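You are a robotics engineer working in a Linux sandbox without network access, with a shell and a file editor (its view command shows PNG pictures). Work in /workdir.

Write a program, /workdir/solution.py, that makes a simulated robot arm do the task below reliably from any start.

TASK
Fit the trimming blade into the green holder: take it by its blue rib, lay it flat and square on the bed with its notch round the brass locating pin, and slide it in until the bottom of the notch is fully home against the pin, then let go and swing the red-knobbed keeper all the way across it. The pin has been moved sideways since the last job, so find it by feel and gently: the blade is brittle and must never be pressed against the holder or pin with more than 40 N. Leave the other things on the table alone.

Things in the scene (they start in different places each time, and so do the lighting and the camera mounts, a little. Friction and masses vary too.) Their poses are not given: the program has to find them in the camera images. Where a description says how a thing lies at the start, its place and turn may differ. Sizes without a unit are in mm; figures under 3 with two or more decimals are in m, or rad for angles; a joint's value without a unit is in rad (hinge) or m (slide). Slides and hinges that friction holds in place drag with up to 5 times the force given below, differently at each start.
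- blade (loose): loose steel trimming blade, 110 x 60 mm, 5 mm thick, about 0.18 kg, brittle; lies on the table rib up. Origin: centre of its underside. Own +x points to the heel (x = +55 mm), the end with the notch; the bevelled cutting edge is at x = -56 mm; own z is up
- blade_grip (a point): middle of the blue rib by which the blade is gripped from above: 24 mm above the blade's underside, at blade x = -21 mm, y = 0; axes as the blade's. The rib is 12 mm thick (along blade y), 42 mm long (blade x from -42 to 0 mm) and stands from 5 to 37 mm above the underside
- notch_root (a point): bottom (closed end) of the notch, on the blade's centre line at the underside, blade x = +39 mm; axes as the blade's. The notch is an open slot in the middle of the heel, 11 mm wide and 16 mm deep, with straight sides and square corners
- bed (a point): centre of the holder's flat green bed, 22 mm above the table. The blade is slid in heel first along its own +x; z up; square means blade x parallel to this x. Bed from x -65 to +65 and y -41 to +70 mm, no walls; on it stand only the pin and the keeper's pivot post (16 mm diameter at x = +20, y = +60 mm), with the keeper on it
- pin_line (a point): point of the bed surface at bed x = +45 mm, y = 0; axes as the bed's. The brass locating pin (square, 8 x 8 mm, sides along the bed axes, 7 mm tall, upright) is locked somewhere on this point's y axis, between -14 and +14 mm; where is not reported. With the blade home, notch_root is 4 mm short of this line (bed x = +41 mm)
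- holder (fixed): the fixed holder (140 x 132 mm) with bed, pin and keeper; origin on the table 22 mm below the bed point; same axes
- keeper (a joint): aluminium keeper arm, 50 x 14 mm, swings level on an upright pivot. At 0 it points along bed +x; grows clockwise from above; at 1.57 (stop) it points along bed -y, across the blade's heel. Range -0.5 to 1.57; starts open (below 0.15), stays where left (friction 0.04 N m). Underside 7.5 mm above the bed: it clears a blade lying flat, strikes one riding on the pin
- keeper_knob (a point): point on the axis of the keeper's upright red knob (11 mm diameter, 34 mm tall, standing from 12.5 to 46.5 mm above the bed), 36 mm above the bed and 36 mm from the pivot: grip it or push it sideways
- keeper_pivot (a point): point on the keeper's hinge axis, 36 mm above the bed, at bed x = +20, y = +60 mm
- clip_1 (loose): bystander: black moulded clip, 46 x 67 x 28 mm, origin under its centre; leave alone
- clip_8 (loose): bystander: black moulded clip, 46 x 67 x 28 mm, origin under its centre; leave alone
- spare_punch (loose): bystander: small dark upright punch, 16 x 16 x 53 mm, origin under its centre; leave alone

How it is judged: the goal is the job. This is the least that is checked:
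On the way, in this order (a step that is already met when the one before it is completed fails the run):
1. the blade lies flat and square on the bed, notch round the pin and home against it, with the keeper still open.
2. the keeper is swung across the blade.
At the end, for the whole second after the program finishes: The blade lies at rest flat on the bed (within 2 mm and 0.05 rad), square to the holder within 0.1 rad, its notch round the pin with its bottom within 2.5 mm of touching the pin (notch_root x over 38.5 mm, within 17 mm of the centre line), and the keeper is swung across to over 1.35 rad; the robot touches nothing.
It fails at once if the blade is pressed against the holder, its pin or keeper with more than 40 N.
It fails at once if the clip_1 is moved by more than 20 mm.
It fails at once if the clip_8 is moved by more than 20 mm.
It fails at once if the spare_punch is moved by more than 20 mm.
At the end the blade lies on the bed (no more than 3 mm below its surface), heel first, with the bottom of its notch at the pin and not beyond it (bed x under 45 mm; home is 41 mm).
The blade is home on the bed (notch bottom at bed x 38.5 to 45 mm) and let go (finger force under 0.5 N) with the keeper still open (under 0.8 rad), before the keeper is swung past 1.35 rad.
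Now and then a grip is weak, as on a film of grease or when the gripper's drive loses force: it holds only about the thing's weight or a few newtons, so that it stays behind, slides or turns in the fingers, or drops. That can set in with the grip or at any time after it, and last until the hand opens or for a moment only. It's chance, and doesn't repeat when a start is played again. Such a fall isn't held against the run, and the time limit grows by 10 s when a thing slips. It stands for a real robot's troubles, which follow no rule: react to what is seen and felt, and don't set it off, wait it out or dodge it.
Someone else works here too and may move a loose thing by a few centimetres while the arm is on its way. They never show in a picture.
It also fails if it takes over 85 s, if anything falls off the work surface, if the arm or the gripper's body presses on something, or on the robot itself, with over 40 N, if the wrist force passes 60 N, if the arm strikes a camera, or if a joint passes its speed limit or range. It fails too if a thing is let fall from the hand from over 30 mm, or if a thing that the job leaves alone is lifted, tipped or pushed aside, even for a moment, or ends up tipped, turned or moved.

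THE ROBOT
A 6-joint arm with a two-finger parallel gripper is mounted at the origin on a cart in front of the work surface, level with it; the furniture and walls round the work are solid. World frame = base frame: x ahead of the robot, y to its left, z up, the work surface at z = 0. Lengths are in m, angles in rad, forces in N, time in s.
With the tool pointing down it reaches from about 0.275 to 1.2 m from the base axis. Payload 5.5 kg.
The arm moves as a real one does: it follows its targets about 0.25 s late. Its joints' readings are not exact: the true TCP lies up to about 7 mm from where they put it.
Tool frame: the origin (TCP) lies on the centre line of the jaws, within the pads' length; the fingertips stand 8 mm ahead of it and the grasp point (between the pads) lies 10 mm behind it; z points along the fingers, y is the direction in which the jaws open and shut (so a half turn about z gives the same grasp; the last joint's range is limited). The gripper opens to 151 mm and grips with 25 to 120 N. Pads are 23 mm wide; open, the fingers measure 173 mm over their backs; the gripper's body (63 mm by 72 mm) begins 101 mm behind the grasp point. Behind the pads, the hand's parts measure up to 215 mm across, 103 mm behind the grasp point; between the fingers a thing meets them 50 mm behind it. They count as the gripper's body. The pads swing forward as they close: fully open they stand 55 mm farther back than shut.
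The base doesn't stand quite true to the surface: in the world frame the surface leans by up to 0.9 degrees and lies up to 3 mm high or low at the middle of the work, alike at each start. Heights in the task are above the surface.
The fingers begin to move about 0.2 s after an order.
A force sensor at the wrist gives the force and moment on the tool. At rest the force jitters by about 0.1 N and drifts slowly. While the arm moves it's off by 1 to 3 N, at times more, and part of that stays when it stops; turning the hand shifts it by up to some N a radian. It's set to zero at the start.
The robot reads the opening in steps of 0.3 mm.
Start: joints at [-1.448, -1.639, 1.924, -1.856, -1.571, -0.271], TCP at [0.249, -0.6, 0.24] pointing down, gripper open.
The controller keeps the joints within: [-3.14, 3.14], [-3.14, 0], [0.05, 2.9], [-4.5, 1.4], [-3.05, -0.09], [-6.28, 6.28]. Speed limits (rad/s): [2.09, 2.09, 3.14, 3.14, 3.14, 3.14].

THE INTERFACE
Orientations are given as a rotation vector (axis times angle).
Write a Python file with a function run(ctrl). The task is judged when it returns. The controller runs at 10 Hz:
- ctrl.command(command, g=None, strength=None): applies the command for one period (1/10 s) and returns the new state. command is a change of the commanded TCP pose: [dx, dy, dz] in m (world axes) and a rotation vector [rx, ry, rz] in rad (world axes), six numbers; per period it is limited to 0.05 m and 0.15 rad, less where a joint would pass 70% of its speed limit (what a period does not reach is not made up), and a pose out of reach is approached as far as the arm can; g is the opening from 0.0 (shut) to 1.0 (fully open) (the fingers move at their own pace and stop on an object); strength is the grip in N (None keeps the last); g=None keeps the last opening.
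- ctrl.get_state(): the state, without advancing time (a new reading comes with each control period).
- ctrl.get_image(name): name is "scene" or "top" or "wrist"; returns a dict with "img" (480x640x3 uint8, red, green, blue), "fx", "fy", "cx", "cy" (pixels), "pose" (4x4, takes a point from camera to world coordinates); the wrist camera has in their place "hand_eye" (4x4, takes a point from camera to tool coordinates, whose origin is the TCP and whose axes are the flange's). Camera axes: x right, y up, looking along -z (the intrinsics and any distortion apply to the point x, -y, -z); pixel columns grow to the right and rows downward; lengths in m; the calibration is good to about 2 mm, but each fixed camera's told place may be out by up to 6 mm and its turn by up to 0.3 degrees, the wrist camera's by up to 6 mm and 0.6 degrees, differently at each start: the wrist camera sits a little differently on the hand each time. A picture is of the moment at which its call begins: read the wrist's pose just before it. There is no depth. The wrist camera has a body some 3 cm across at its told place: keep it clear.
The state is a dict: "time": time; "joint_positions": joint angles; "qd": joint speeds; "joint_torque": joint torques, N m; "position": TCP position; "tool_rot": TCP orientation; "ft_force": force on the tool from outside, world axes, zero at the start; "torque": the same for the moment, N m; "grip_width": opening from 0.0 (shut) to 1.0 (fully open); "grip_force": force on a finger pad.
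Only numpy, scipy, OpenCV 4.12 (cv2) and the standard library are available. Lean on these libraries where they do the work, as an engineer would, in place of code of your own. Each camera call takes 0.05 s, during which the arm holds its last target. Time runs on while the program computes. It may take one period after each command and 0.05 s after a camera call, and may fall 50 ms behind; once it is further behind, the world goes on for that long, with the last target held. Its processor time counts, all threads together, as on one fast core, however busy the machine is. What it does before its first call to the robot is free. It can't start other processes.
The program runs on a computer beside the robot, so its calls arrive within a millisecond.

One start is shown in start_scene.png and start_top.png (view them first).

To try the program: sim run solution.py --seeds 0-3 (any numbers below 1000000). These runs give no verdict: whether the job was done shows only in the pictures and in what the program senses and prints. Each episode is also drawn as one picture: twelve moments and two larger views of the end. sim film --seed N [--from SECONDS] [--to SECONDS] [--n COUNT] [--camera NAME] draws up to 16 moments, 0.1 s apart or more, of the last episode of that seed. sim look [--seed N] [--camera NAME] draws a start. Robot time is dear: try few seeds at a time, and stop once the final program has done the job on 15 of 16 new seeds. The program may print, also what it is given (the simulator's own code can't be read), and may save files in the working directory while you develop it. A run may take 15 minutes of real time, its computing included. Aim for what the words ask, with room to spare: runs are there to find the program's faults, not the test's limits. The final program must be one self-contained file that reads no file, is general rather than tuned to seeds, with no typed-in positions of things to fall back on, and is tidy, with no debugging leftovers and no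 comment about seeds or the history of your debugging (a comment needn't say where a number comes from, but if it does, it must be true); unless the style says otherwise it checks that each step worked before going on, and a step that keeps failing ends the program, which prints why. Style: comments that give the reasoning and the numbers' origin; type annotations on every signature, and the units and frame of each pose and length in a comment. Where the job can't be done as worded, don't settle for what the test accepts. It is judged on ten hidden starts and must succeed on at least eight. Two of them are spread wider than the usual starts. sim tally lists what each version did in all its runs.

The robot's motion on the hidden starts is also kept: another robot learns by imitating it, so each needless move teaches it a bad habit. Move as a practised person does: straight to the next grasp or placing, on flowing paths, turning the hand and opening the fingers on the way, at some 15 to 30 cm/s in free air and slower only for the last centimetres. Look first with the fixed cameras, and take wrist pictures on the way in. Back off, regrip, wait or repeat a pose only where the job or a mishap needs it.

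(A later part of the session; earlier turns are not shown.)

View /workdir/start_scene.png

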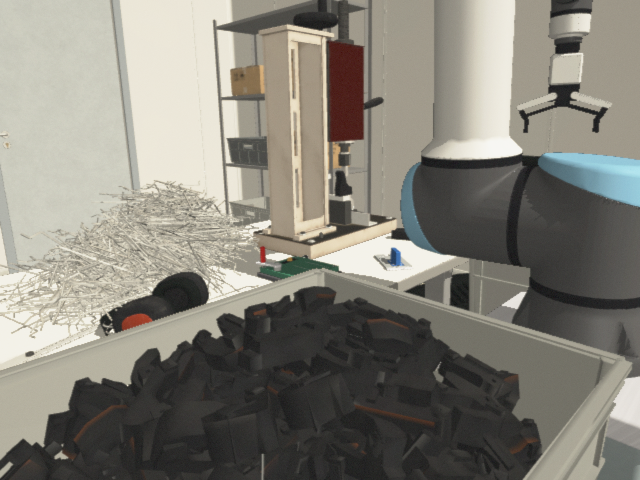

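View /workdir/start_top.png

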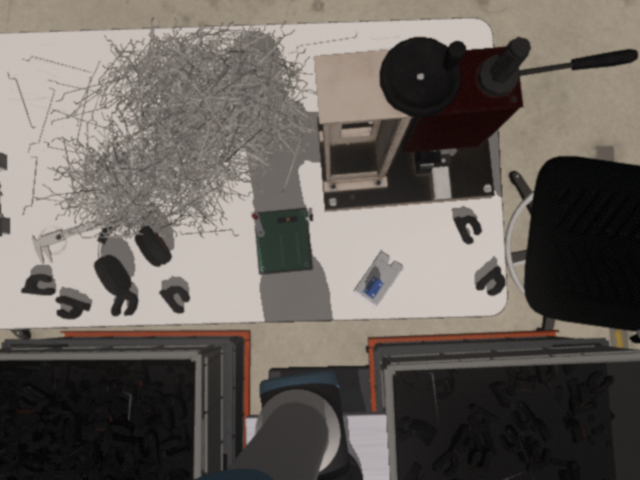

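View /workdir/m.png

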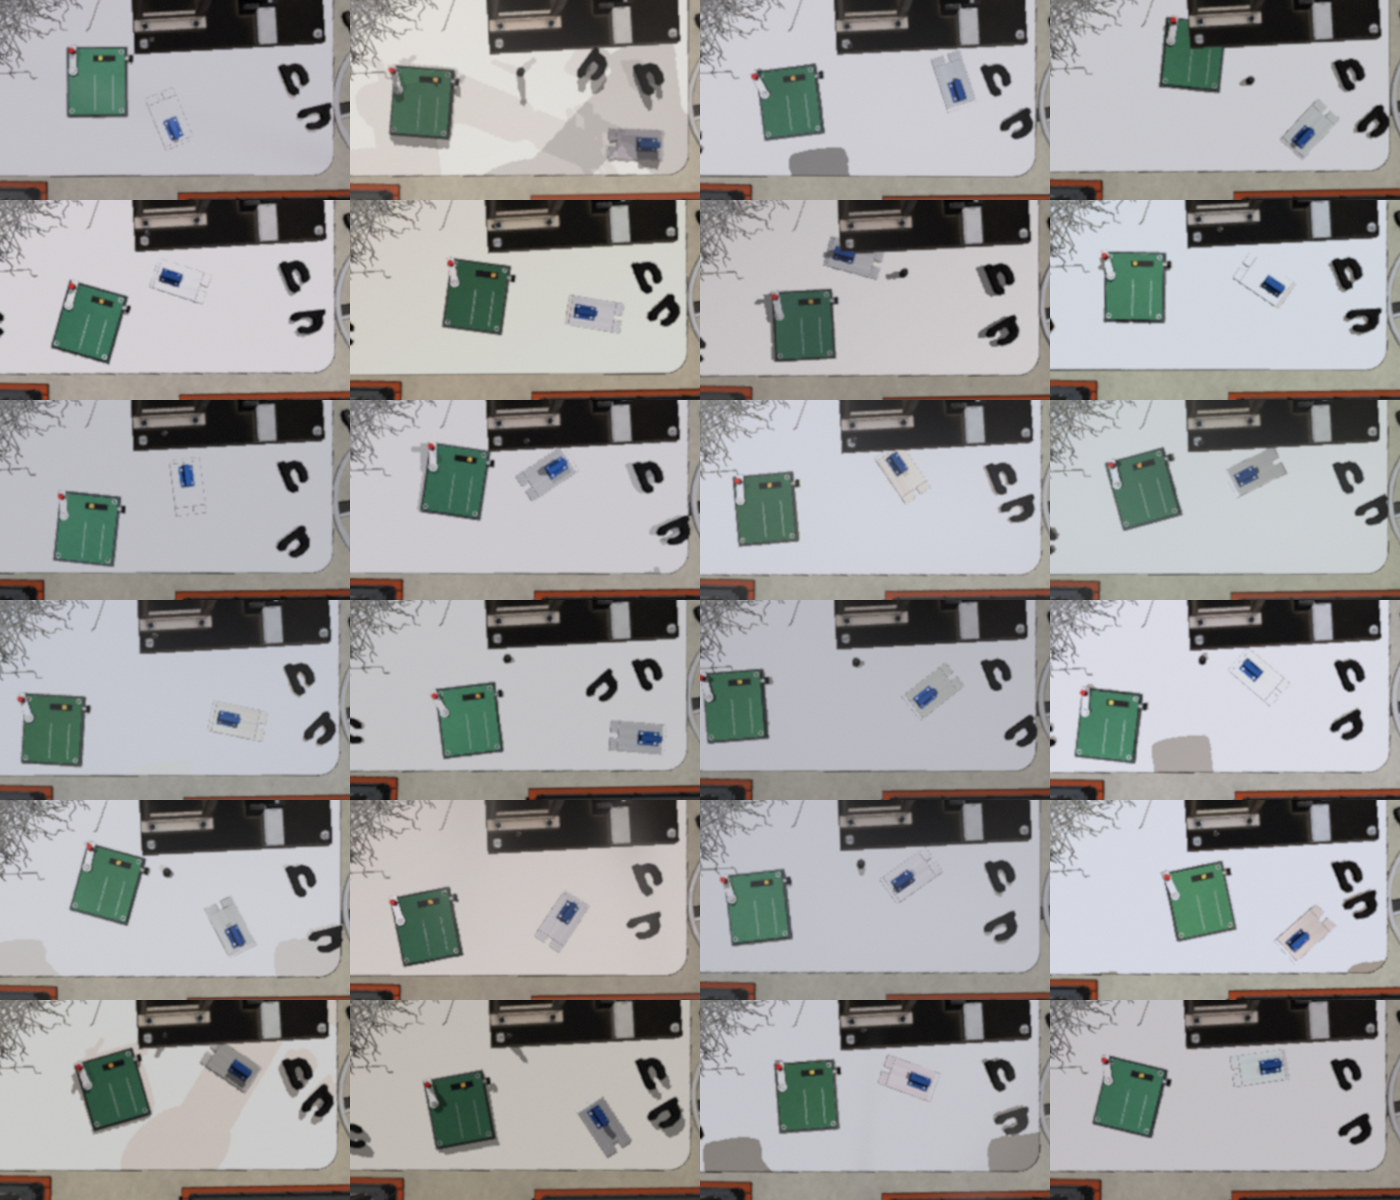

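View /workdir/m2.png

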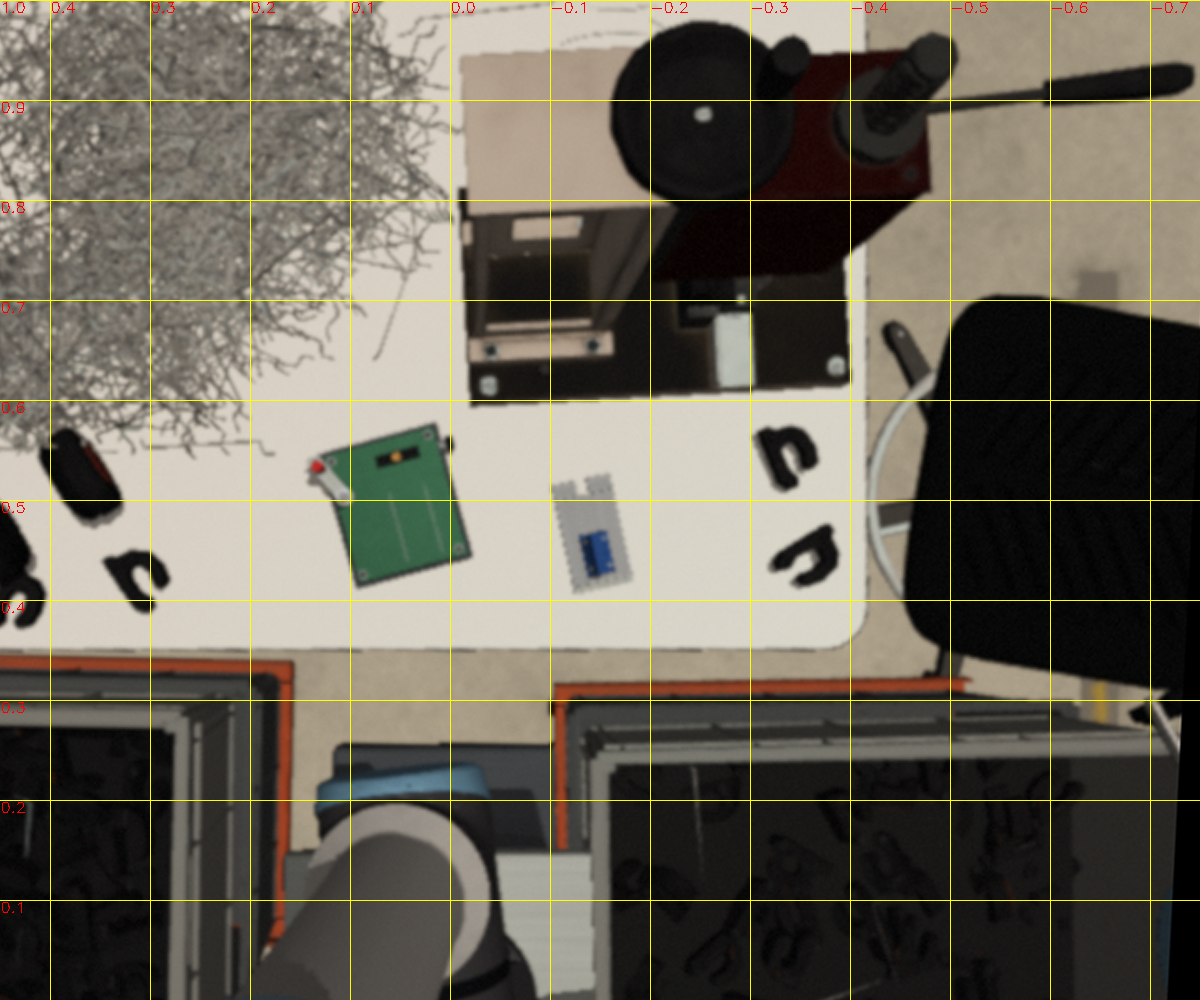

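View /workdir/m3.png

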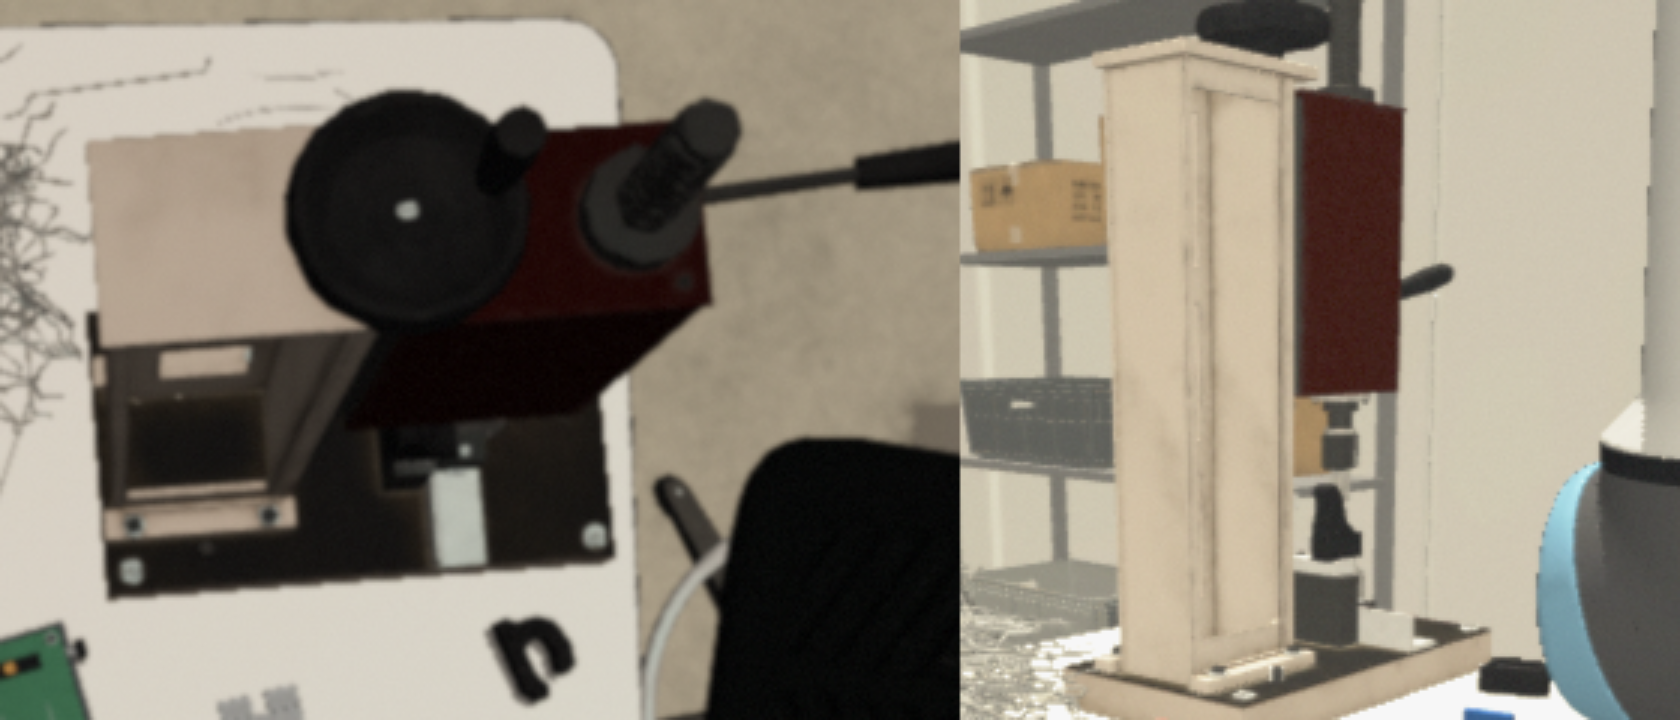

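```bash
cd /workdir; cat > dev/ex1.py <<'E'
import numpy as np, cv2, pickle
from scipy.spatial.transform import Rotation as R
def run(ctrl):
    s=ctrl.get_state(); log=[]; ims=[]
    yaw_of=lambda s:np.arctan2(*R.from_rotvec(s['tool_rot']).as_matrix()[[1,0],0])
    cmd=np.r_[s['position'],yaw_of(s)]
    def step(p,g=None,st=None):
        nonlocal cmd
        d=p-cmd; cmd=p.copy()
        s=ctrl.command([*d[:3],0,0,d[3]],g,st); log.append((cmd.copy(),s)); return s
    def go(p,T,g=None,hold=5):
        p=np.array(p,float);a=cmd.copy();n=int(T*10)
        for i in range(1,n+1):
            u=i/n; step(a+(p-a)*(3*u*u-2*u**3),g)
        for i in range(hold): step(p)
    def snap():
        s=ctrl.get_state(); ims.append((s,ctrl.get_image('wrist')))
    y=np.radians(13)
    go([0.447,-0.148,0.2,y],2.5,0.3);snap()
    go([0.447,-0.148,0.12,y],0.8);snap()
    go([0.447,-0.148,0.06,y],0.8);snap()
    go([0.447,-0.148,0.022,y],0.8);snap()
    for i in range(12): step(cmd.copy(),0.0,40)
    snap()
    go([0.447,-0.148,0.09,y],0.8);snap()
    y=np.radians(15)
    go([0.455,0.045,0.09,y],1.2);snap()
    go([0.455,0.045,0.055,y],0.8);snap()
    s0=ctrl.get_state()
    for i in range(40):
        s=step(cmd+[0,0,-0.0005,0])
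        if s['ft_force'][2]-s0['ft_force'][2]>6: break
    for i in range(8): step(cmd.copy())
    snap()
    for i in range(10): step(cmd.copy(),0.25)
    go(cmd+[0,0,0.08,0],0.8)
    snap()
    for i in range(12): step(cmd.copy(),0.0)
    snap()
    pickle.dump((log,ims),open('data/ex1.pkl','wb'))
E
sim run dev/ex1.py --seeds 1; python3 - <<'E'
import pickle,numpy as np,cv2
from scipy.spatial.transform import Rotation as R
np.set_printoptions(precision=2,suppress=True,linewidth=200)
log,ims=pickle.load(open('/workdir/data/ex1.pkl','rb'))
for c,s in log:
    M=R.from_rotvec(s['tool_rot']).as_matrix()
    print(f"{s['time']:.2f}",c[:3]*1000,(s['position']-c[:3])*1000,f"{c[3]-np.arctan2(M[1,0],M[0,0]):.3f}",s['ft_force'],s['torque'],f"{s['grip_width']*151:.1f} {s['grip_force']:.1f}")
I=[i[1]['img'][...,::-1] for i in ims]+[ims[0][1]['img']*0]
cv2.imwrite('m.png',np.vstack([np.hstack(I[i*3:i*3+3]) for i in range(4)]))
E
```

View /workdir/m.png

```text
seed 1: ran (19.95 s)
  peaks (forces smoothed over 0.04 s; joint_speed as a share of its limit): {'wrist_N': 35.45, 'joint_speed': 0.24}
seed 1 drawn, picture: /workdir/pics/film_51_1.png
1 run
0.10 [ 250.33 -598.16  239.82] [-0.86 -2.02  0.19] 0.006 [ 0.05 -0.1   0.09] [-0.02  0.01  0.  ] 150.9 0.0
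0.20 [ 253.   -592.05  239.28] [-3.21 -7.34  0.65] 0.023 [-0.13 -0.3   0.07] [-0.06  0.02 -0.01] 150.9 0.0
0.30 [ 257.26 -582.29  238.42] [ -6.29 -14.4    1.26] 0.044 [-0.25 -0.05  0.28] [-0.09  0.04  0.  ] 141.1 0.0
0.40 [ 262.96 -569.24  237.26] [ -9.56 -21.98   1.97] 0.068 [-0.04 -0.66  0.9 ] [-0.1   0.04  0.  ] 127.1 0.0
0.50 [ 269.96 -553.23  235.84] [-12.74 -29.42   2.65] 0.091 [-0.37  0.67  0.78] [-0.1   0.05 -0.  ] 109.8 0.0
0.60 [ 278.09 -534.62  234.2 ] [-15.65 -36.28   3.21] 0.112 [-0.08 -0.05 -0.25] [-0.1   0.04  0.  ] 89.7 0.0
0.70 [ 287.2  -513.75  232.35] [-18.24 -42.59   3.92] 0.132 [ 0.18 -0.73 -1.78] [-0.09  0.04 -0.  ] 72.6 0.0
0.80 [ 297.16 -490.97  230.34] [-20.45 -48.08   4.5 ] 0.149 [-0.52 -1.16  0.03] [-0.09  0.03  0.  ] 56.7 0.0
0.90 [ 307.79 -466.63  228.18] [-22.29 -52.8    5.  ] 0.163 [-0.11  0.4   0.12] [-0.07  0.02 -0.  ] 45.5 0.0
1.00 [ 318.96 -441.07  225.92] [-23.77 -56.67   5.41] 0.176 [-0.03 -0.78  1.47] [-0.05  0.02 -0.  ] 45.3 0.0
1.10 [ 330.5  -414.64  223.59] [-24.88 -59.77   5.74] 0.185 [-1.64  0.02 -0.26] [-0.03  0.02  0.  ] 45.3 0.0
1.20 [ 342.28 -387.7   221.2 ] [-25.63 -62.01   5.96] 0.192 [ 0.12  0.08 -0.71] [-0.03  0.01  0.  ] 45.3 0.0
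1.30 [ 354.13 -360.57  218.8 ] [-26.05 -63.44   6.1 ] 0.196 [-0.64  0.29  2.41] [-0.01 -0.    0.01] 45.3 0.0
1.40 [ 365.9  -333.63  216.42] [-26.13 -64.04   6.11] 0.198 [ 1.41  0.86 -0.68] [-0. -0.  0.] 45.3 0.0
1.50 [ 377.45 -307.2   214.08] [-25.9  -63.8    6.03] 0.197 [ 0.07  0.29 -0.37] [ 0.01 -0.01  0.01] 45.3 0.0
1.60 [ 388.61 -281.64  211.82] [-25.36 -62.76   5.88] 0.194 [-0.85  2.99 -1.84] [ 0.02 -0.02 -0.  ] 45.3 0.0
1.70 [ 399.25 -257.3   209.67] [-24.51 -60.9    5.65] 0.188 [-1.13 -0.42 -0.71] [ 0.04 -0.01  0.01] 45.3 0.0
1.80 [ 409.2  -234.52  207.65] [-23.34 -58.21   5.35] 0.180 [-1.05  2.1   1.66] [ 0.04 -0.02  0.01] 45.3 0.0
1.90 [ 418.32 -213.65  205.81] [-21.92 -54.65   4.95] 0.169 [0.76 1.35 1.6 ] [ 0.05 -0.03  0.01] 45.3 0.0
2.00 [ 426.45 -195.04  204.16] [-20.16 -50.27   4.52] 0.155 [ 0.37  1.19 -0.7 ] [ 0.07 -0.04  0.01] 45.3 0.0
2.10 [ 433.44 -179.03  202.74] [-18.08 -45.05   4.02] 0.139 [ 0.33  1.29 -0.5 ] [ 0.09 -0.04  0.01] 45.3 0.0
2.20 [ 439.15 -165.97  201.59] [-15.68 -38.97   3.48] 0.120 [ 1.62  2.15 -1.67] [ 0.1  -0.04  0.  ] 45.3 0.0
2.30 [ 443.41 -156.22  200.73] [-12.93 -32.03   2.85] 0.099 [1.61 1.7  0.32] [ 0.11 -0.04  0.02] 45.3 0.0
2.40 [ 446.08 -150.11  200.19] [ -9.81 -24.27   2.14] 0.075 [0.97 0.49 1.2 ] [ 0.12 -0.06  0.01] 45.3 0.0
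2.50 [ 447. -148.  200.] [ -6.3  -15.65   1.39] 0.048 [ 0.93  1.93 -0.06] [ 0.13 -0.06  0.01] 45.3 0.0
2.60 [ 447. -148.  200.] [-3.35 -8.36  0.73] 0.026 [0.04 1.86 0.12] [ 0.12 -0.06  0.02] 45.3 0.0
2.70 [ 447. -148.  200.] [-1.66 -4.15  0.38] 0.013 [0.28 0.56 0.42] [ 0.08 -0.03  0.02] 45.3 0.0
2.80 [ 447. -148.  200.] [-0.8  -2.    0.18] 0.006 [-0.02  0.94  0.18] [ 0.05 -0.03  0.02] 45.3 0.0
2.90 [ 447. -148.  200.] [-0.38 -0.93  0.09] 0.003 [-0.15  0.93 -0.12] [ 0.02 -0.02  0.01] 45.3 0.0
3.00 [ 447. -148.  200.] [-0.19 -0.41  0.02] 0.001 [-0.4   0.63 -0.03] [ 0.02 -0.01  0.01] 45.3 0.0
3.15 [ 447.   -148.    196.56] [-0.05 -0.15  3.36] 0.000 [0.07 0.83 0.41] [ 0.02 -0.01  0.01] 45.3 0.0
3.25 [ 447.  -148.   187.5] [ 0.05 -0.14 11.18] 0.000 [0.45 1.13 0.13] [ 0.01 -0.02  0.01] 45.3 0.0
3.35 [ 447.   -148.    174.69] [ 0.16 -0.17 19.95] 0.000 [-0.74  0.1   0.42] [ 0.   -0.02  0.02] 45.3 0.0
3.45 [ 447. -148.  160.] [ 0.24 -0.22 27.06] 0.000 [0.1  0.91 1.49] [ 0.02 -0.02  0.02] 45.3 0.0
3.55 [ 447.   -148.    145.31] [ 0.28 -0.24 31.03] -0.000 [ 0.09  1.24 -0.47] [ 0.02 -0.01  0.02] 45.3 0.0
3.65 [ 447.  -148.   132.5] [ 0.34 -0.3  31.26] 0.000 [ 0.25  0.73 -1.25] [ 0.02 -0.02  0.01] 45.3 0.0
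3.75 [ 447.   -148.    123.44] [ 0.32 -0.27 27.3 ] -0.000 [ 1.82  1.07 -0.49] [ 0.02 -0.01  0.02] 45.3 0.0
3.85 [ 447. -148.  120.] [ 0.22 -0.19 19.04] -0.000 [ 0.62  1.18 -1.36] [ 0.02 -0.02  0.01] 45.3 0.0
3.95 [ 447. -148.  120.] [ 0.1  -0.09 10.36] -0.000 [-0.77  0.45 -2.03] [ 0.02 -0.01  0.01] 45.3 0.0
4.05 [ 447. -148.  120.] [-0.01  0.    5.15] -0.000 [ 0.11  1.39 -0.36] [ 0.01 -0.01  0.02] 45.3 0.0
4.15 [ 447. -148.  120.] [-0.03  0.01  2.49] 0.000 [ 0.43  0.68 -0.19] [ 0.01 -0.01  0.02] 45.3 0.0
4.25 [ 447. -148.  120.] [-0.03  0.01  1.17] -0.000 [ 0.19  0.42 -0.39] [ 0.02 -0.01  0.02] 45.3 0.0
4.35 [ 447. -148.  120.] [-0.02  0.01  0.54] 0.000 [-0.03  0.89  0.08] [ 0.02 -0.01  0.01] 45.3 0.0
4.50 [ 447.   -148.    117.42] [ 0.   -0.02  2.68] -0.000 [0.06 0.83 0.2 ] [ 0.   -0.02  0.  ] 45.3 0.0
4.60 [ 447.   -148.    110.62] [ 0.06 -0.06  8.45] 0.000 [0.39 0.53 0.59] [ 0.02 -0.02  0.01] 45.3 0.0
4.70 [ 447.   -148.    101.02] [ 0.11 -0.07 14.94] -0.000 [0.52 0.06 0.03] [ 0.01 -0.02  0.01] 45.3 0.0
4.80 [ 447. -148.   90.] [ 0.19 -0.15 20.29] -0.000 [0.37 0.78 1.07] [ 0.01 -0.02  0.01] 45.3 0.0
4.90 [ 447.   -148.     78.98] [ 0.23 -0.2  23.33] -0.000 [0.03 0.78 0.53] [ 0.01 -0.02  0.01] 45.3 0.0
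5.00 [ 447.   -148.     69.37] [ 0.25 -0.21 23.47] -0.000 [-0.49 -0.07  0.87] [ 0.02 -0.01  0.01] 45.3 0.0
5.10 [ 447.   -148.     62.58] [ 0.21 -0.18 20.49] -0.000 [ 0.38  1.26 -0.03] [ 0.01 -0.01  0.01] 45.3 0.0
5.20 [ 447. -148.   60.] [ 0.13 -0.12 14.28] 0.000 [-0.03  0.89 -0.01] [ 0.01 -0.02  0.02] 45.3 0.0
5.30 [ 447. -148.   60.] [ 0.01 -0.04  7.76] 0.000 [-0.08  0.29 -0.09] [ 0.01 -0.01  0.01] 45.3 0.0
5.40 [ 447. -148.   60.] [-0.03  0.02  3.92] -0.000 [ 0.03  0.29 -0.24] [ 0.01 -0.02  0.01] 45.3 0.0
5.50 [ 447. -148.   60.] [-0.03  0.03  1.87] 0.000 [0.1  0.25 0.1 ] [ 0.02 -0.02  0.01] 45.3 0.0
5.60 [ 447. -148.   60.] [-0.04  0.02  0.88] -0.000 [0.01 0.87 0.01] [ 0.01 -0.02  0.  ] 45.3 0.0
5.70 [ 447. -148.   60.] [-0.02  0.02  0.39] 0.000 [-0.09  0.55  0.06] [ 0.01 -0.02  0.01] 45.3 0.0
5.85 [ 447.   -148.     58.37] [-0.    0.01  1.71] 0.000 [-0.05  0.55  0.37] [ 0.01 -0.01  0.01] 45.3 0.0
5.95 [ 447.   -148.     54.06] [ 0.03 -0.04  5.35] -0.000 [-0.46  0.78  0.31] [ 0.01 -0.01  0.02] 45.3 0.0
6.05 [ 447.   -148.     47.98] [ 0.08 -0.07  9.5 ] 0.000 [0.34 0.22 1.03] [ 0.02 -0.01  0.01] 45.3 0.0
6.15 [ 447. -148.   41.] [ 0.11 -0.06 12.83] -0.000 [0.22 1.   0.23] [ 0.01 -0.01  0.02] 45.3 0.0
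6.25 [ 447.   -148.     34.02] [ 0.12 -0.1  14.77] -0.000 [0.02 1.45 0.92] [ 0.02 -0.02  0.01] 45.3 0.0
6.35 [ 447.   -148.     27.94] [ 0.12 -0.1  14.86] -0.000 [-0.49  0.56 -0.39] [ 0.01 -0.02  0.01] 45.3 0.0
6.45 [ 447.   -148.     23.63] [ 0.1  -0.08 13.  ] -0.000 [ 0.68  0.74 -0.45] [ 0.01 -0.02  0.02] 45.3 0.0
6.55 [ 447. -148.   22.] [ 0.05 -0.03  9.08] -0.000 [0.37 1.56 0.23] [ 0.01 -0.02  0.02] 45.3 0.0
6.65 [ 447. -148.   22.] [-0.02 -0.01  4.95] 0.000 [ 0.45  0.48 -0.07] [ 0.02 -0.02  0.02] 45.3 0.0
6.75 [ 447. -148.   22.] [-0.04  0.02  2.48] 0.000 [0.45 0.71 0.15] [ 0.02 -0.02  0.01] 45.3 0.0
6.85 [ 447. -148.   22.] [-0.04  0.03  1.18] 0.000 [ 0.32  1.09 -0.17] [ 0.01 -0.01  0.01] 45.3 0.0
6.95 [ 447. -148.   22.] [-0.02  0.02  0.57] -0.000 [0.25 1.03 0.09] [ 0.02 -0.01  0.02] 45.3 0.0
7.05 [ 447. -148.   22.] [-0.01  0.01  0.26] 0.000 [ 0.77  0.74 -0.02] [ 0.01 -0.02  0.01] 45.3 0.0
7.20 [ 447. -148.   22.] [0.   0.02 0.09] -0.000 [0.42 0.71 0.13] [ 0.02 -0.01  0.02] 45.3 0.0
7.30 [ 447. -148.   22.] [-0.    0.    0.05] -0.000 [0.43 0.65 0.05] [ 0.01 -0.01  0.02] 45.3 0.0
7.40 [ 447. -148.   22.] [-0.    0.02  0.02] -0.000 [ 0.47 -1.17  2.7 ] [-1.2  -0.15 -0.03] 31.0 2.1
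7.50 [ 447. -148.   22.] [ 0.09 -0.12  0.1 ] -0.000 [ 0.33 -0.04  0.91] [-0.27 -0.05  0.01] 15.1 0.3
7.60 [ 447. -148.   22.] [ 0.46 -0.41  0.48] 0.000 [0.2  0.9  6.99] [ 0.11  0.15 -0.04] 10.1 38.8
7.70 [ 447. -148.   22.] [ 0.46 -0.39  0.48] -0.000 [0.19 0.83 7.05] [ 0.12  0.16 -0.03] 10.1 38.8
7.80 [ 447. -148.   22.] [ 0.44 -0.38  0.46] 0.000 [0.03 0.91 7.25] [ 0.12  0.17 -0.03] 10.1 38.8
7.90 [ 447. -148.   22.] [ 0.45 -0.38  0.46] 0.000 [0.11 0.91 7.11] [ 0.11  0.16 -0.03] 10.1 38.8
8.00 [ 447. -148.   22.] [ 0.45 -0.4   0.46] 0.000 [0.1  0.99 7.23] [ 0.12  0.16 -0.04] 10.1 38.8
8.10 [ 447. -148.   22.] [ 0.46 -0.4   0.47] 0.000 [0.11 0.87 7.18] [ 0.12  0.17 -0.03] 10.1 38.8
8.20 [ 447. -148.   22.] [ 0.48 -0.42  0.49] 0.000 [0.19 0.99 7.05] [ 0.12  0.16 -0.03] 10.1 38.8
8.30 [ 447. -148.   22.] [ 0.46 -0.39  0.47] 0.000 [0.11 0.88 7.15] [ 0.13  0.16 -0.04] 10.1 38.8
8.45 [ 447.   -148.     24.92] [ 0.43 -0.35 -2.39] 0.000 [1.72 0.64 3.15] [-0.04 -0.41 -0.01] 10.1 38.8
8.55 [ 447.   -148.     32.62] [-0.08  0.05 -9.46] 0.000 [-0.13  1.17 -2.4 ] [0.03 0.05 0.02] 10.1 39.0
8.65 [ 447.   -148.     43.52] [ -0.24   0.2  -17.08] -0.000 [-0.22  0.91 -2.53] [0.01 0.02 0.01] 10.1 39.0
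8.75 [ 447. -148.   56.] [ -0.2    0.15 -23.19] 0.000 [ 0.67  0.77 -2.53] [0.02 0.02 0.01] 10.1 39.0
8.85 [ 447.   -148.     68.48] [ -0.08   0.06 -26.68] 0.000 [ 0.42 -0.09 -1.93] [0.01 0.01 0.02] 10.1 39.0
8.95 [ 447.   -148.     79.38] [  0.04  -0.06 -26.92] 0.000 [-0.39  0.81 -2.79] [0.01 0.03 0.01] 10.1 39.0
9.05 [ 447.   -148.     87.08] [  0.15  -0.13 -23.57] -0.000 [ 1.3   0.63 -2.22] [0.01 0.01 0.01] 10.1 39.0
9.15 [ 447. -148.   90.] [  0.21  -0.17 -16.53] -0.000 [ 0.32  0.54 -0.53] [0.01 0.01 0.  ] 10.1 39.0
9.25 [ 447. -148.   90.] [ 0.21 -0.18 -9.06] -0.000 [ 0.79  1.02 -0.88] [0.01 0.03 0.02] 10.1 39.0
9.35 [ 447. -148.   90.] [ 0.12 -0.09 -4.59] -0.000 [-0.11  0.58 -1.37] [0.01 0.02 0.01] 10.1 39.0
9.45 [ 447. -148.   90.] [ 0.02 -0.01 -2.27] -0.000 [ 0.01  0.87 -1.75] [0.   0.02 0.01] 10.1 39.0
9.55 [ 447. -148.   90.] [-0.07  0.05 -1.16] -0.000 [ 0.44  0.96 -1.71] [0.01 0.02 0.01] 10.1 39.0
9.65 [ 447. -148.   90.] [-0.1   0.09 -0.64] -0.000 [ 0.4   0.61 -1.67] [0.01 0.02 0.01] 10.1 39.0
9.80 [ 447.16 -144.2    90.  ] [-0.27 -3.57 -0.29] 0.001 [ 0.13  0.32 -1.28] [-0.04  0.01  0.02] 10.1 39.0
9.90 [ 447.59 -133.7    90.  ] [ -0.63 -12.64  -0.19] 0.002 [-0.13 -0.15 -2.01] [-0.13  0.02  0.01] 10.1 39.0
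10.00 [ 448.25 -117.84   90.  ] [ -1.03 -23.81  -0.14] 0.004 [ 0.67 -0.07 -2.16] [-0.17  0.02  0.01] 10.1 39.0
10.10 [449.07 -97.96  90.  ] [ -1.37 -34.54  -0.14] 0.006 [ 1.51 -0.46 -1.81] [-0.18  0.02  0.01] 10.1 39.0
10.20 [450.01 -75.4   90.  ] [ -1.52 -43.49  -0.12] 0.008 [ 0.49  0.24 -0.53] [-0.15  0.03  0.01] 10.1 39.0
10.30 [451.  -51.5  90. ] [ -1.52 -49.9   -0.11] 0.009 [ 2.44 -1.37 -1.6 ] [-0.11  0.03  0.01] 10.1 39.0
10.40 [451.99 -27.6   90.  ] [ -1.41 -53.43  -0.12] 0.010 [ 0.88 -0.06 -2.29] [-0.05  0.02  0.01] 10.1 39.1
10.50 [452.93  -5.04  90.  ] [ -1.23 -53.93  -0.13] 0.010 [ 1.58  0.29 -2.44] [0.   0.01 0.02] 10.1 39.1
10.60 [453.75  14.84  90.  ] [ -0.97 -51.36  -0.09] 0.009 [ 2.2   0.86 -2.3 ] [0.05 0.01 0.02] 10.1 39.1
10.70 [454.41  30.7   90.  ] [ -0.8  -45.57  -0.12] 0.008 [-0.07  0.52 -1.01] [0.1  0.02 0.01] 10.1 39.1
10.80 [454.84  41.2   90.  ] [ -0.61 -36.63  -0.15] 0.007 [-0.72  2.74 -2.27] [0.17 0.01 0.01] 10.1 39.1
10.90 [455.  45.  90.] [ -0.38 -24.48  -0.14] 0.004 [ 0.34  2.14 -0.97] [ 0.21 -0.    0.01] 10.1 39.1
11.00 [455.  45.  90.] [ -0.21 -13.2   -0.15] 0.002 [ 0.33  0.78 -1.53] [0.22 0.   0.01] 10.1 39.1
11.10 [455.  45.  90.] [-0.18 -6.59 -0.17] 0.001 [-0.08  1.26 -1.68] [0.14 0.02 0.02] 10.1 39.1
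11.20 [455.  45.  90.] [-0.18 -3.16 -0.16] 0.000 [ 0.12  0.92 -1.47] [0.08 0.   0.01] 10.1 39.1
11.30 [455.  45.  90.] [-0.19 -1.45 -0.17] 0.000 [-0.01  0.63 -1.96] [ 0.05  0.02 -0.  ] 10.1 39.1
11.40 [455.  45.  90.] [-0.18 -0.66 -0.16] 0.000 [ 0.53  0.42 -2.05] [0.03 0.01 0.  ] 10.1 39.1
11.55 [455.   45.   88.5] [-0.16 -0.16  1.31] -0.000 [ 0.49  0.29 -1.56] [0.03 0.   0.01] 10.1 39.1
11.65 [455.    45.    84.53] [-0.13 -0.06  4.73] -0.000 [ 0.35  0.05 -1.55] [0.02 0.02 0.  ] 10.1 39.1
11.75 [455.    45.    78.93] [-0.09 -0.02  8.58] -0.000 [ 0.43  0.36 -1.52] [0.02 0.01 0.01] 10.1 39.1
11.85 [455.   45.   72.5] [-0.07  0.01 11.66] -0.000 [-0.32  0.22 -0.66] [0.02 0.01 0.  ] 10.1 39.1
11.95 [455.    45.    66.07] [-0.04  0.01 13.44] -0.000 [ 0.77  0.27 -1.  ] [0.02 0.01 0.01] 10.1 39.1
12.05 [455.    45.    60.47] [-0.06  0.03 13.53] -0.000 [ 0.94  0.38 -1.67] [0.02 0.01 0.02] 10.1 39.1
12.15 [455.   45.   56.5] [-0.08  0.02 11.81] -0.000 [ 0.44  0.76 -2.22] [0.01 0.02 0.01] 10.1 39.1
12.25 [455.  45.  55.] [-0.14  0.04  8.21] -0.000 [-0.82  0.64 -0.74] [-0.09  0.16  0.01] 10.1 39.2
12.35 [455.  45.  55.] [ 0.46 -0.2   4.95] 0.000 [-2.48 -1.73 10.91] [-0.18  0.6   0.04] 10.1 40.6
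12.45 [455.  45.  55.] [ 0.76 -0.35  3.02] 0.000 [-2.79 -1.66 12.65] [-0.26  0.43  0.02] 10.1 40.7
12.55 [455.  45.  55.] [ 0.79 -0.36  1.88] 0.000 [-3.85 -2.15 13.3 ] [-0.48  0.93  0.05] 10.1 40.7
12.65 [455.  45.  55.] [ 0.86 -0.39  1.34] 0.000 [-3.47 -1.71 13.19] [-0.44  0.69  0.02] 10.1 40.8
12.75 [455.  45.  55.] [ 0.82 -0.42  1.04] 0.000 [-4.4  -2.31 14.22] [-0.55  0.94  0.05] 10.1 40.8
12.90 [455.   45.   54.5] [ 0.91 -0.39  1.4 ] 0.000 [-2.42 -1.57 12.32] [-0.42  0.4  -0.01] 10.1 40.7
13.00 [455.  45.  54.] [ 0.9  -0.42  1.69] 0.000 [-3.38 -2.4  13.76] [-0.51  0.64  0.01] 10.1 40.8
13.10 [455.   45.   53.5] [ 0.84 -0.43  1.84] 0.000 [-4.02 -2.52 13.04] [-0.69  0.92  0.03] 10.1 40.8
13.20 [455.  45.  53.] [ 0.86 -0.43  1.93] 0.000 [-3.99 -2.7  13.6 ] [-0.68  0.82  0.02] 10.1 40.9
13.30 [455.   45.   52.5] [ 0.88 -0.47  1.98] 0.000 [-3.17 -1.87 12.96] [-0.59  0.69  0.03] 10.1 40.9
13.40 [455.  45.  52.] [ 0.79 -0.45  1.95] 0.000 [-4.01 -3.09 13.06] [-0.85  1.02  0.02] 10.1 41.0
13.50 [455.   45.   51.5] [ 0.85 -0.46  1.99] 0.000 [-3.75 -2.73 13.35] [-0.81  0.88  0.02] 10.1 41.0
13.60 [455.  45.  51.] [ 0.77 -0.48  1.97] 0.000 [-4.2  -3.33 13.07] [-0.88  1.1   0.03] 10.1 41.0
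13.70 [455.   45.   50.5] [ 0.83 -0.48  2.  ] 0.000 [-3.87 -3.23 12.77] [-0.91  0.88 -0.01] 10.1 41.1
13.80 [455.  45.  50.] [ 0.75 -0.5   1.95] 0.000 [-4.4  -3.76 13.15] [-1.09  1.22  0.01] 10.1 41.2
13.90 [455.   45.   49.5] [ 0.81 -0.51  1.99] 0.000 [-4.01 -3.34 13.19] [-1.03  1.   -0.01] 10.1 41.2
14.00 [455.  45.  49.] [ 0.78 -0.52  1.97] 0.000 [-4.62 -3.83 12.54] [-1.18  1.25 -0.  ] 10.1 41.2
14.10 [455.   45.   48.5] [ 0.78 -0.54  1.97] 0.000 [-4.28 -3.51 13.2 ] [-1.14  1.   -0.03] 10.1 41.3
14.20 [455.  45.  48.] [ 0.83 -0.57  2.04] 0.000 [-7.92 -2.78 21.64] [-0.83  2.58  0.01] 10.1 42.6
14.30 [455.  45.  48.] [ 1.02 -0.64  1.89] 0.000 [-13.68  -1.82  32.85] [-0.43  4.79  0.06] 10.1 44.4
14.40 [455.  45.  48.] [ 0.99 -0.54  1.41] 0.000 [-0.64 -3.59 12.83] [-1.72  0.46 -0.23] 10.1 42.3
14.50 [455.  45.  48.] [ 1.21 -0.8   1.32] 0.000 [-2.46 -4.29 17.13] [-1.95  1.14 -0.4 ] 10.1 43.1
14.60 [455.  45.  48.] [ 1.28 -0.84  1.31] 0.000 [-3.57 -4.17 19.63] [-1.83  1.67 -0.4 ] 10.1 43.5
14.70 [455.  45.  48.] [ 1.3  -0.85  1.31] 0.000 [-3.84 -4.12 20.49] [-1.82  1.82 -0.39] 10.1 43.6
14.80 [455.  45.  48.] [ 1.31 -0.85  1.3 ] 0.000 [-4.35 -4.03 20.9 ] [-1.79  1.94 -0.39] 10.1 43.6
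14.90 [455.  45.  48.] [ 1.28 -0.85  1.28] 0.000 [-4.42 -3.99 21.18] [-1.79  1.99 -0.39] 10.1 43.7
15.00 [455.  45.  48.] [ 1.33 -0.87  1.3 ] 0.000 [-4.25 -4.18 21.03] [-1.82  1.95 -0.38] 10.1 43.7
15.15 [455.  45.  48.] [ 1.31 -0.87  1.29] 0.000 [-4.38 -4.22 21.  ] [-1.82  1.96 -0.38] 10.1 43.7
15.25 [455.  45.  48.] [ 1.32 -0.87  1.3 ] 0.000 [-4.35 -4.09 21.05] [-1.81  1.97 -0.38] 10.1 43.7
15.35 [455.  45.  48.] [ 0.21 -0.13  0.24] 0.000 [ 0.22  0.56 -0.15] [0.04 0.04 0.01] 24.3 0.0
15.45 [455.  45.  48.] [ 0.03 -0.02  0.04] 0.000 [0.28 0.49 0.12] [ 0.02 -0.02  0.01] 37.4 0.0
15.55 [455.  45.  48.] [ 0.01 -0.    0.  ] 0.000 [0.4  0.28 0.45] [-0.04 -0.06  0.01] 37.7 0.2
15.65 [455.  45.  48.] [0.   0.   0.01] -0.000 [0.28 0.52 0.02] [ 0.02 -0.02  0.01] 37.7 0.0
15.75 [455.  45.  48.] [0.   0.01 0.01] 0.000 [0.11 0.61 0.  ] [ 0.02 -0.01  0.01] 37.7 0.0
15.85 [455.  45.  48.] [0.   0.01 0.01] 0.000 [0.25 0.6  0.16] [ 0.03 -0.02  0.01] 37.7 0.0
15.95 [455.  45.  48.] [-0.02  0.   -0.  ] -0.000 [0.15 0.48 0.03] [ 0.02 -0.02  0.01] 37.7 0.0
16.05 [455.  45.  48.] [ 0.   -0.01  0.01] 0.000 [0.18 0.59 0.08] [ 0.03 -0.01  0.01] 37.7 0.0
16.15 [455.    45.    51.44] [-0.01  0.   -3.32] 0.000 [ 0.21  0.54 -0.18] [ 0.   -0.03  0.01] 37.7 0.0
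16.25 [455.   45.   60.5] [ -0.11   0.02 -11.16] -0.000 [-0.07  0.86 -0.83] [ 0.02 -0.02  0.01] 37.7 0.0
16.35 [455.    45.    73.31] [ -0.14   0.04 -19.96] -0.000 [-0.32  0.3  -0.74] [ 0.02 -0.01  0.01] 37.7 0.0
16.45 [455.  45.  88.] [ -0.06   0.01 -27.15] -0.000 [ 0.32  1.12 -0.94] [ 0.02 -0.01  0.01] 37.7 0.0
16.55 [455.    45.   102.69] [  0.13  -0.05 -31.24] 0.000 [-0.07  0.47 -1.03] [ 0.02 -0.02  0.02] 37.7 0.0
16.65 [455.   45.  115.5] [  0.35  -0.1  -31.5 ] -0.000 [-0.    0.44  0.04] [ 0.02 -0.01  0.02] 37.7 0.0
16.75 [455.    45.   124.56] [  0.5   -0.13 -27.57] -0.000 [-0.34  1.08  0.63] [ 0.01 -0.02  0.01] 37.7 0.0
16.85 [455.  45. 128.] [  0.55  -0.16 -19.27] -0.000 [ 0.92  0.84 -0.29] [ 0.02 -0.02  0.02] 37.7 0.0
16.95 [455.  45. 128.] [  0.52  -0.15 -10.49] -0.000 [0.05 0.52 1.53] [ 0.02 -0.02  0.01] 37.7 0.0
17.05 [455.  45. 128.] [ 0.37 -0.12 -5.24] -0.000 [0.34 0.7  0.48] [ 0.02 -0.01  0.01] 37.7 0.0
17.15 [455.  45. 128.] [ 0.23 -0.06 -2.5 ] -0.000 [0.47 1.34 0.14] [ 0.02 -0.02  0.01] 37.7 0.0
17.25 [455.  45. 128.] [ 0.12 -0.02 -1.19] -0.000 [ 0.1   1.03 -0.09] [ 0.03 -0.01  0.01] 37.7 0.0
17.35 [455.  45. 128.] [ 0.07  0.   -0.54] -0.000 [ 0.27  0.79 -0.38] [ 0.02 -0.02  0.01] 37.7 0.0
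17.50 [455.  45. 128.] [ 0.01 -0.   -0.17] -0.000 [ 0.38  0.89 -0.16] [ 0.02 -0.01  0.02] 37.7 0.0
17.60 [455.  45. 128.] [-0.01  0.02 -0.08] -0.000 [0.33 0.8  0.  ] [ 0.02 -0.02  0.01] 37.7 0.0
17.70 [455.  45. 128.] [ 0.01 -0.01 -0.01] 0.000 [ 0.37  0.97 -0.25] [ 0.02 -0.02  0.02] 23.5 0.0
17.80 [455.  45. 128.] [ 0.01 -0.01 -0.01] -0.000 [ 0.14  0.93 -0.21] [ 0.02 -0.01  0.01] 7.5 0.0
17.90 [455.  45. 128.] [-0.01  0.   -0.  ] -0.000 [ 0.3   0.97 -0.19] [ 0.02 -0.01  0.02] 0.0 0.0
18.00 [455.  45. 128.] [0.01 0.01 0.  ] -0.000 [0.29 0.98 0.01] [ 0.02 -0.01  0.01] 0.0 0.0
18.10 [455.  45. 128.] [-0.02  0.01 -0.01] -0.000 [ 0.39  0.93 -0.08] [ 0.02 -0.02  0.02] -0.0 0.0
18.20 [455.  45. 128.] [-0.01  0.02 -0.01] -0.000 [ 0.3   0.94 -0.02] [ 0.02 -0.02  0.02] 0.0 0.0
18.30 [455.  45. 128.] [-0.01  0.   -0.  ] -0.000 [ 0.29  0.94 -0.11] [ 0.02 -0.01  0.01] 0.0 0.0
18.40 [455.  45. 128.] [-0.    0.    0.01] 0.000 [ 0.4   0.89 -0.18] [ 0.02 -0.01  0.01] 0.0 0.0
18.50 [455.  45. 128.] [-0.02 -0.01 -0.  ] 0.000 [ 0.2   0.87 -0.03] [ 0.02 -0.01  0.02] 0.0 0.0
18.60 [455.  45. 128.] [-0.    0.    0.01] -0.000 [ 0.16  0.96 -0.1 ] [ 0.03 -0.01  0.02] -0.0 0.0
```

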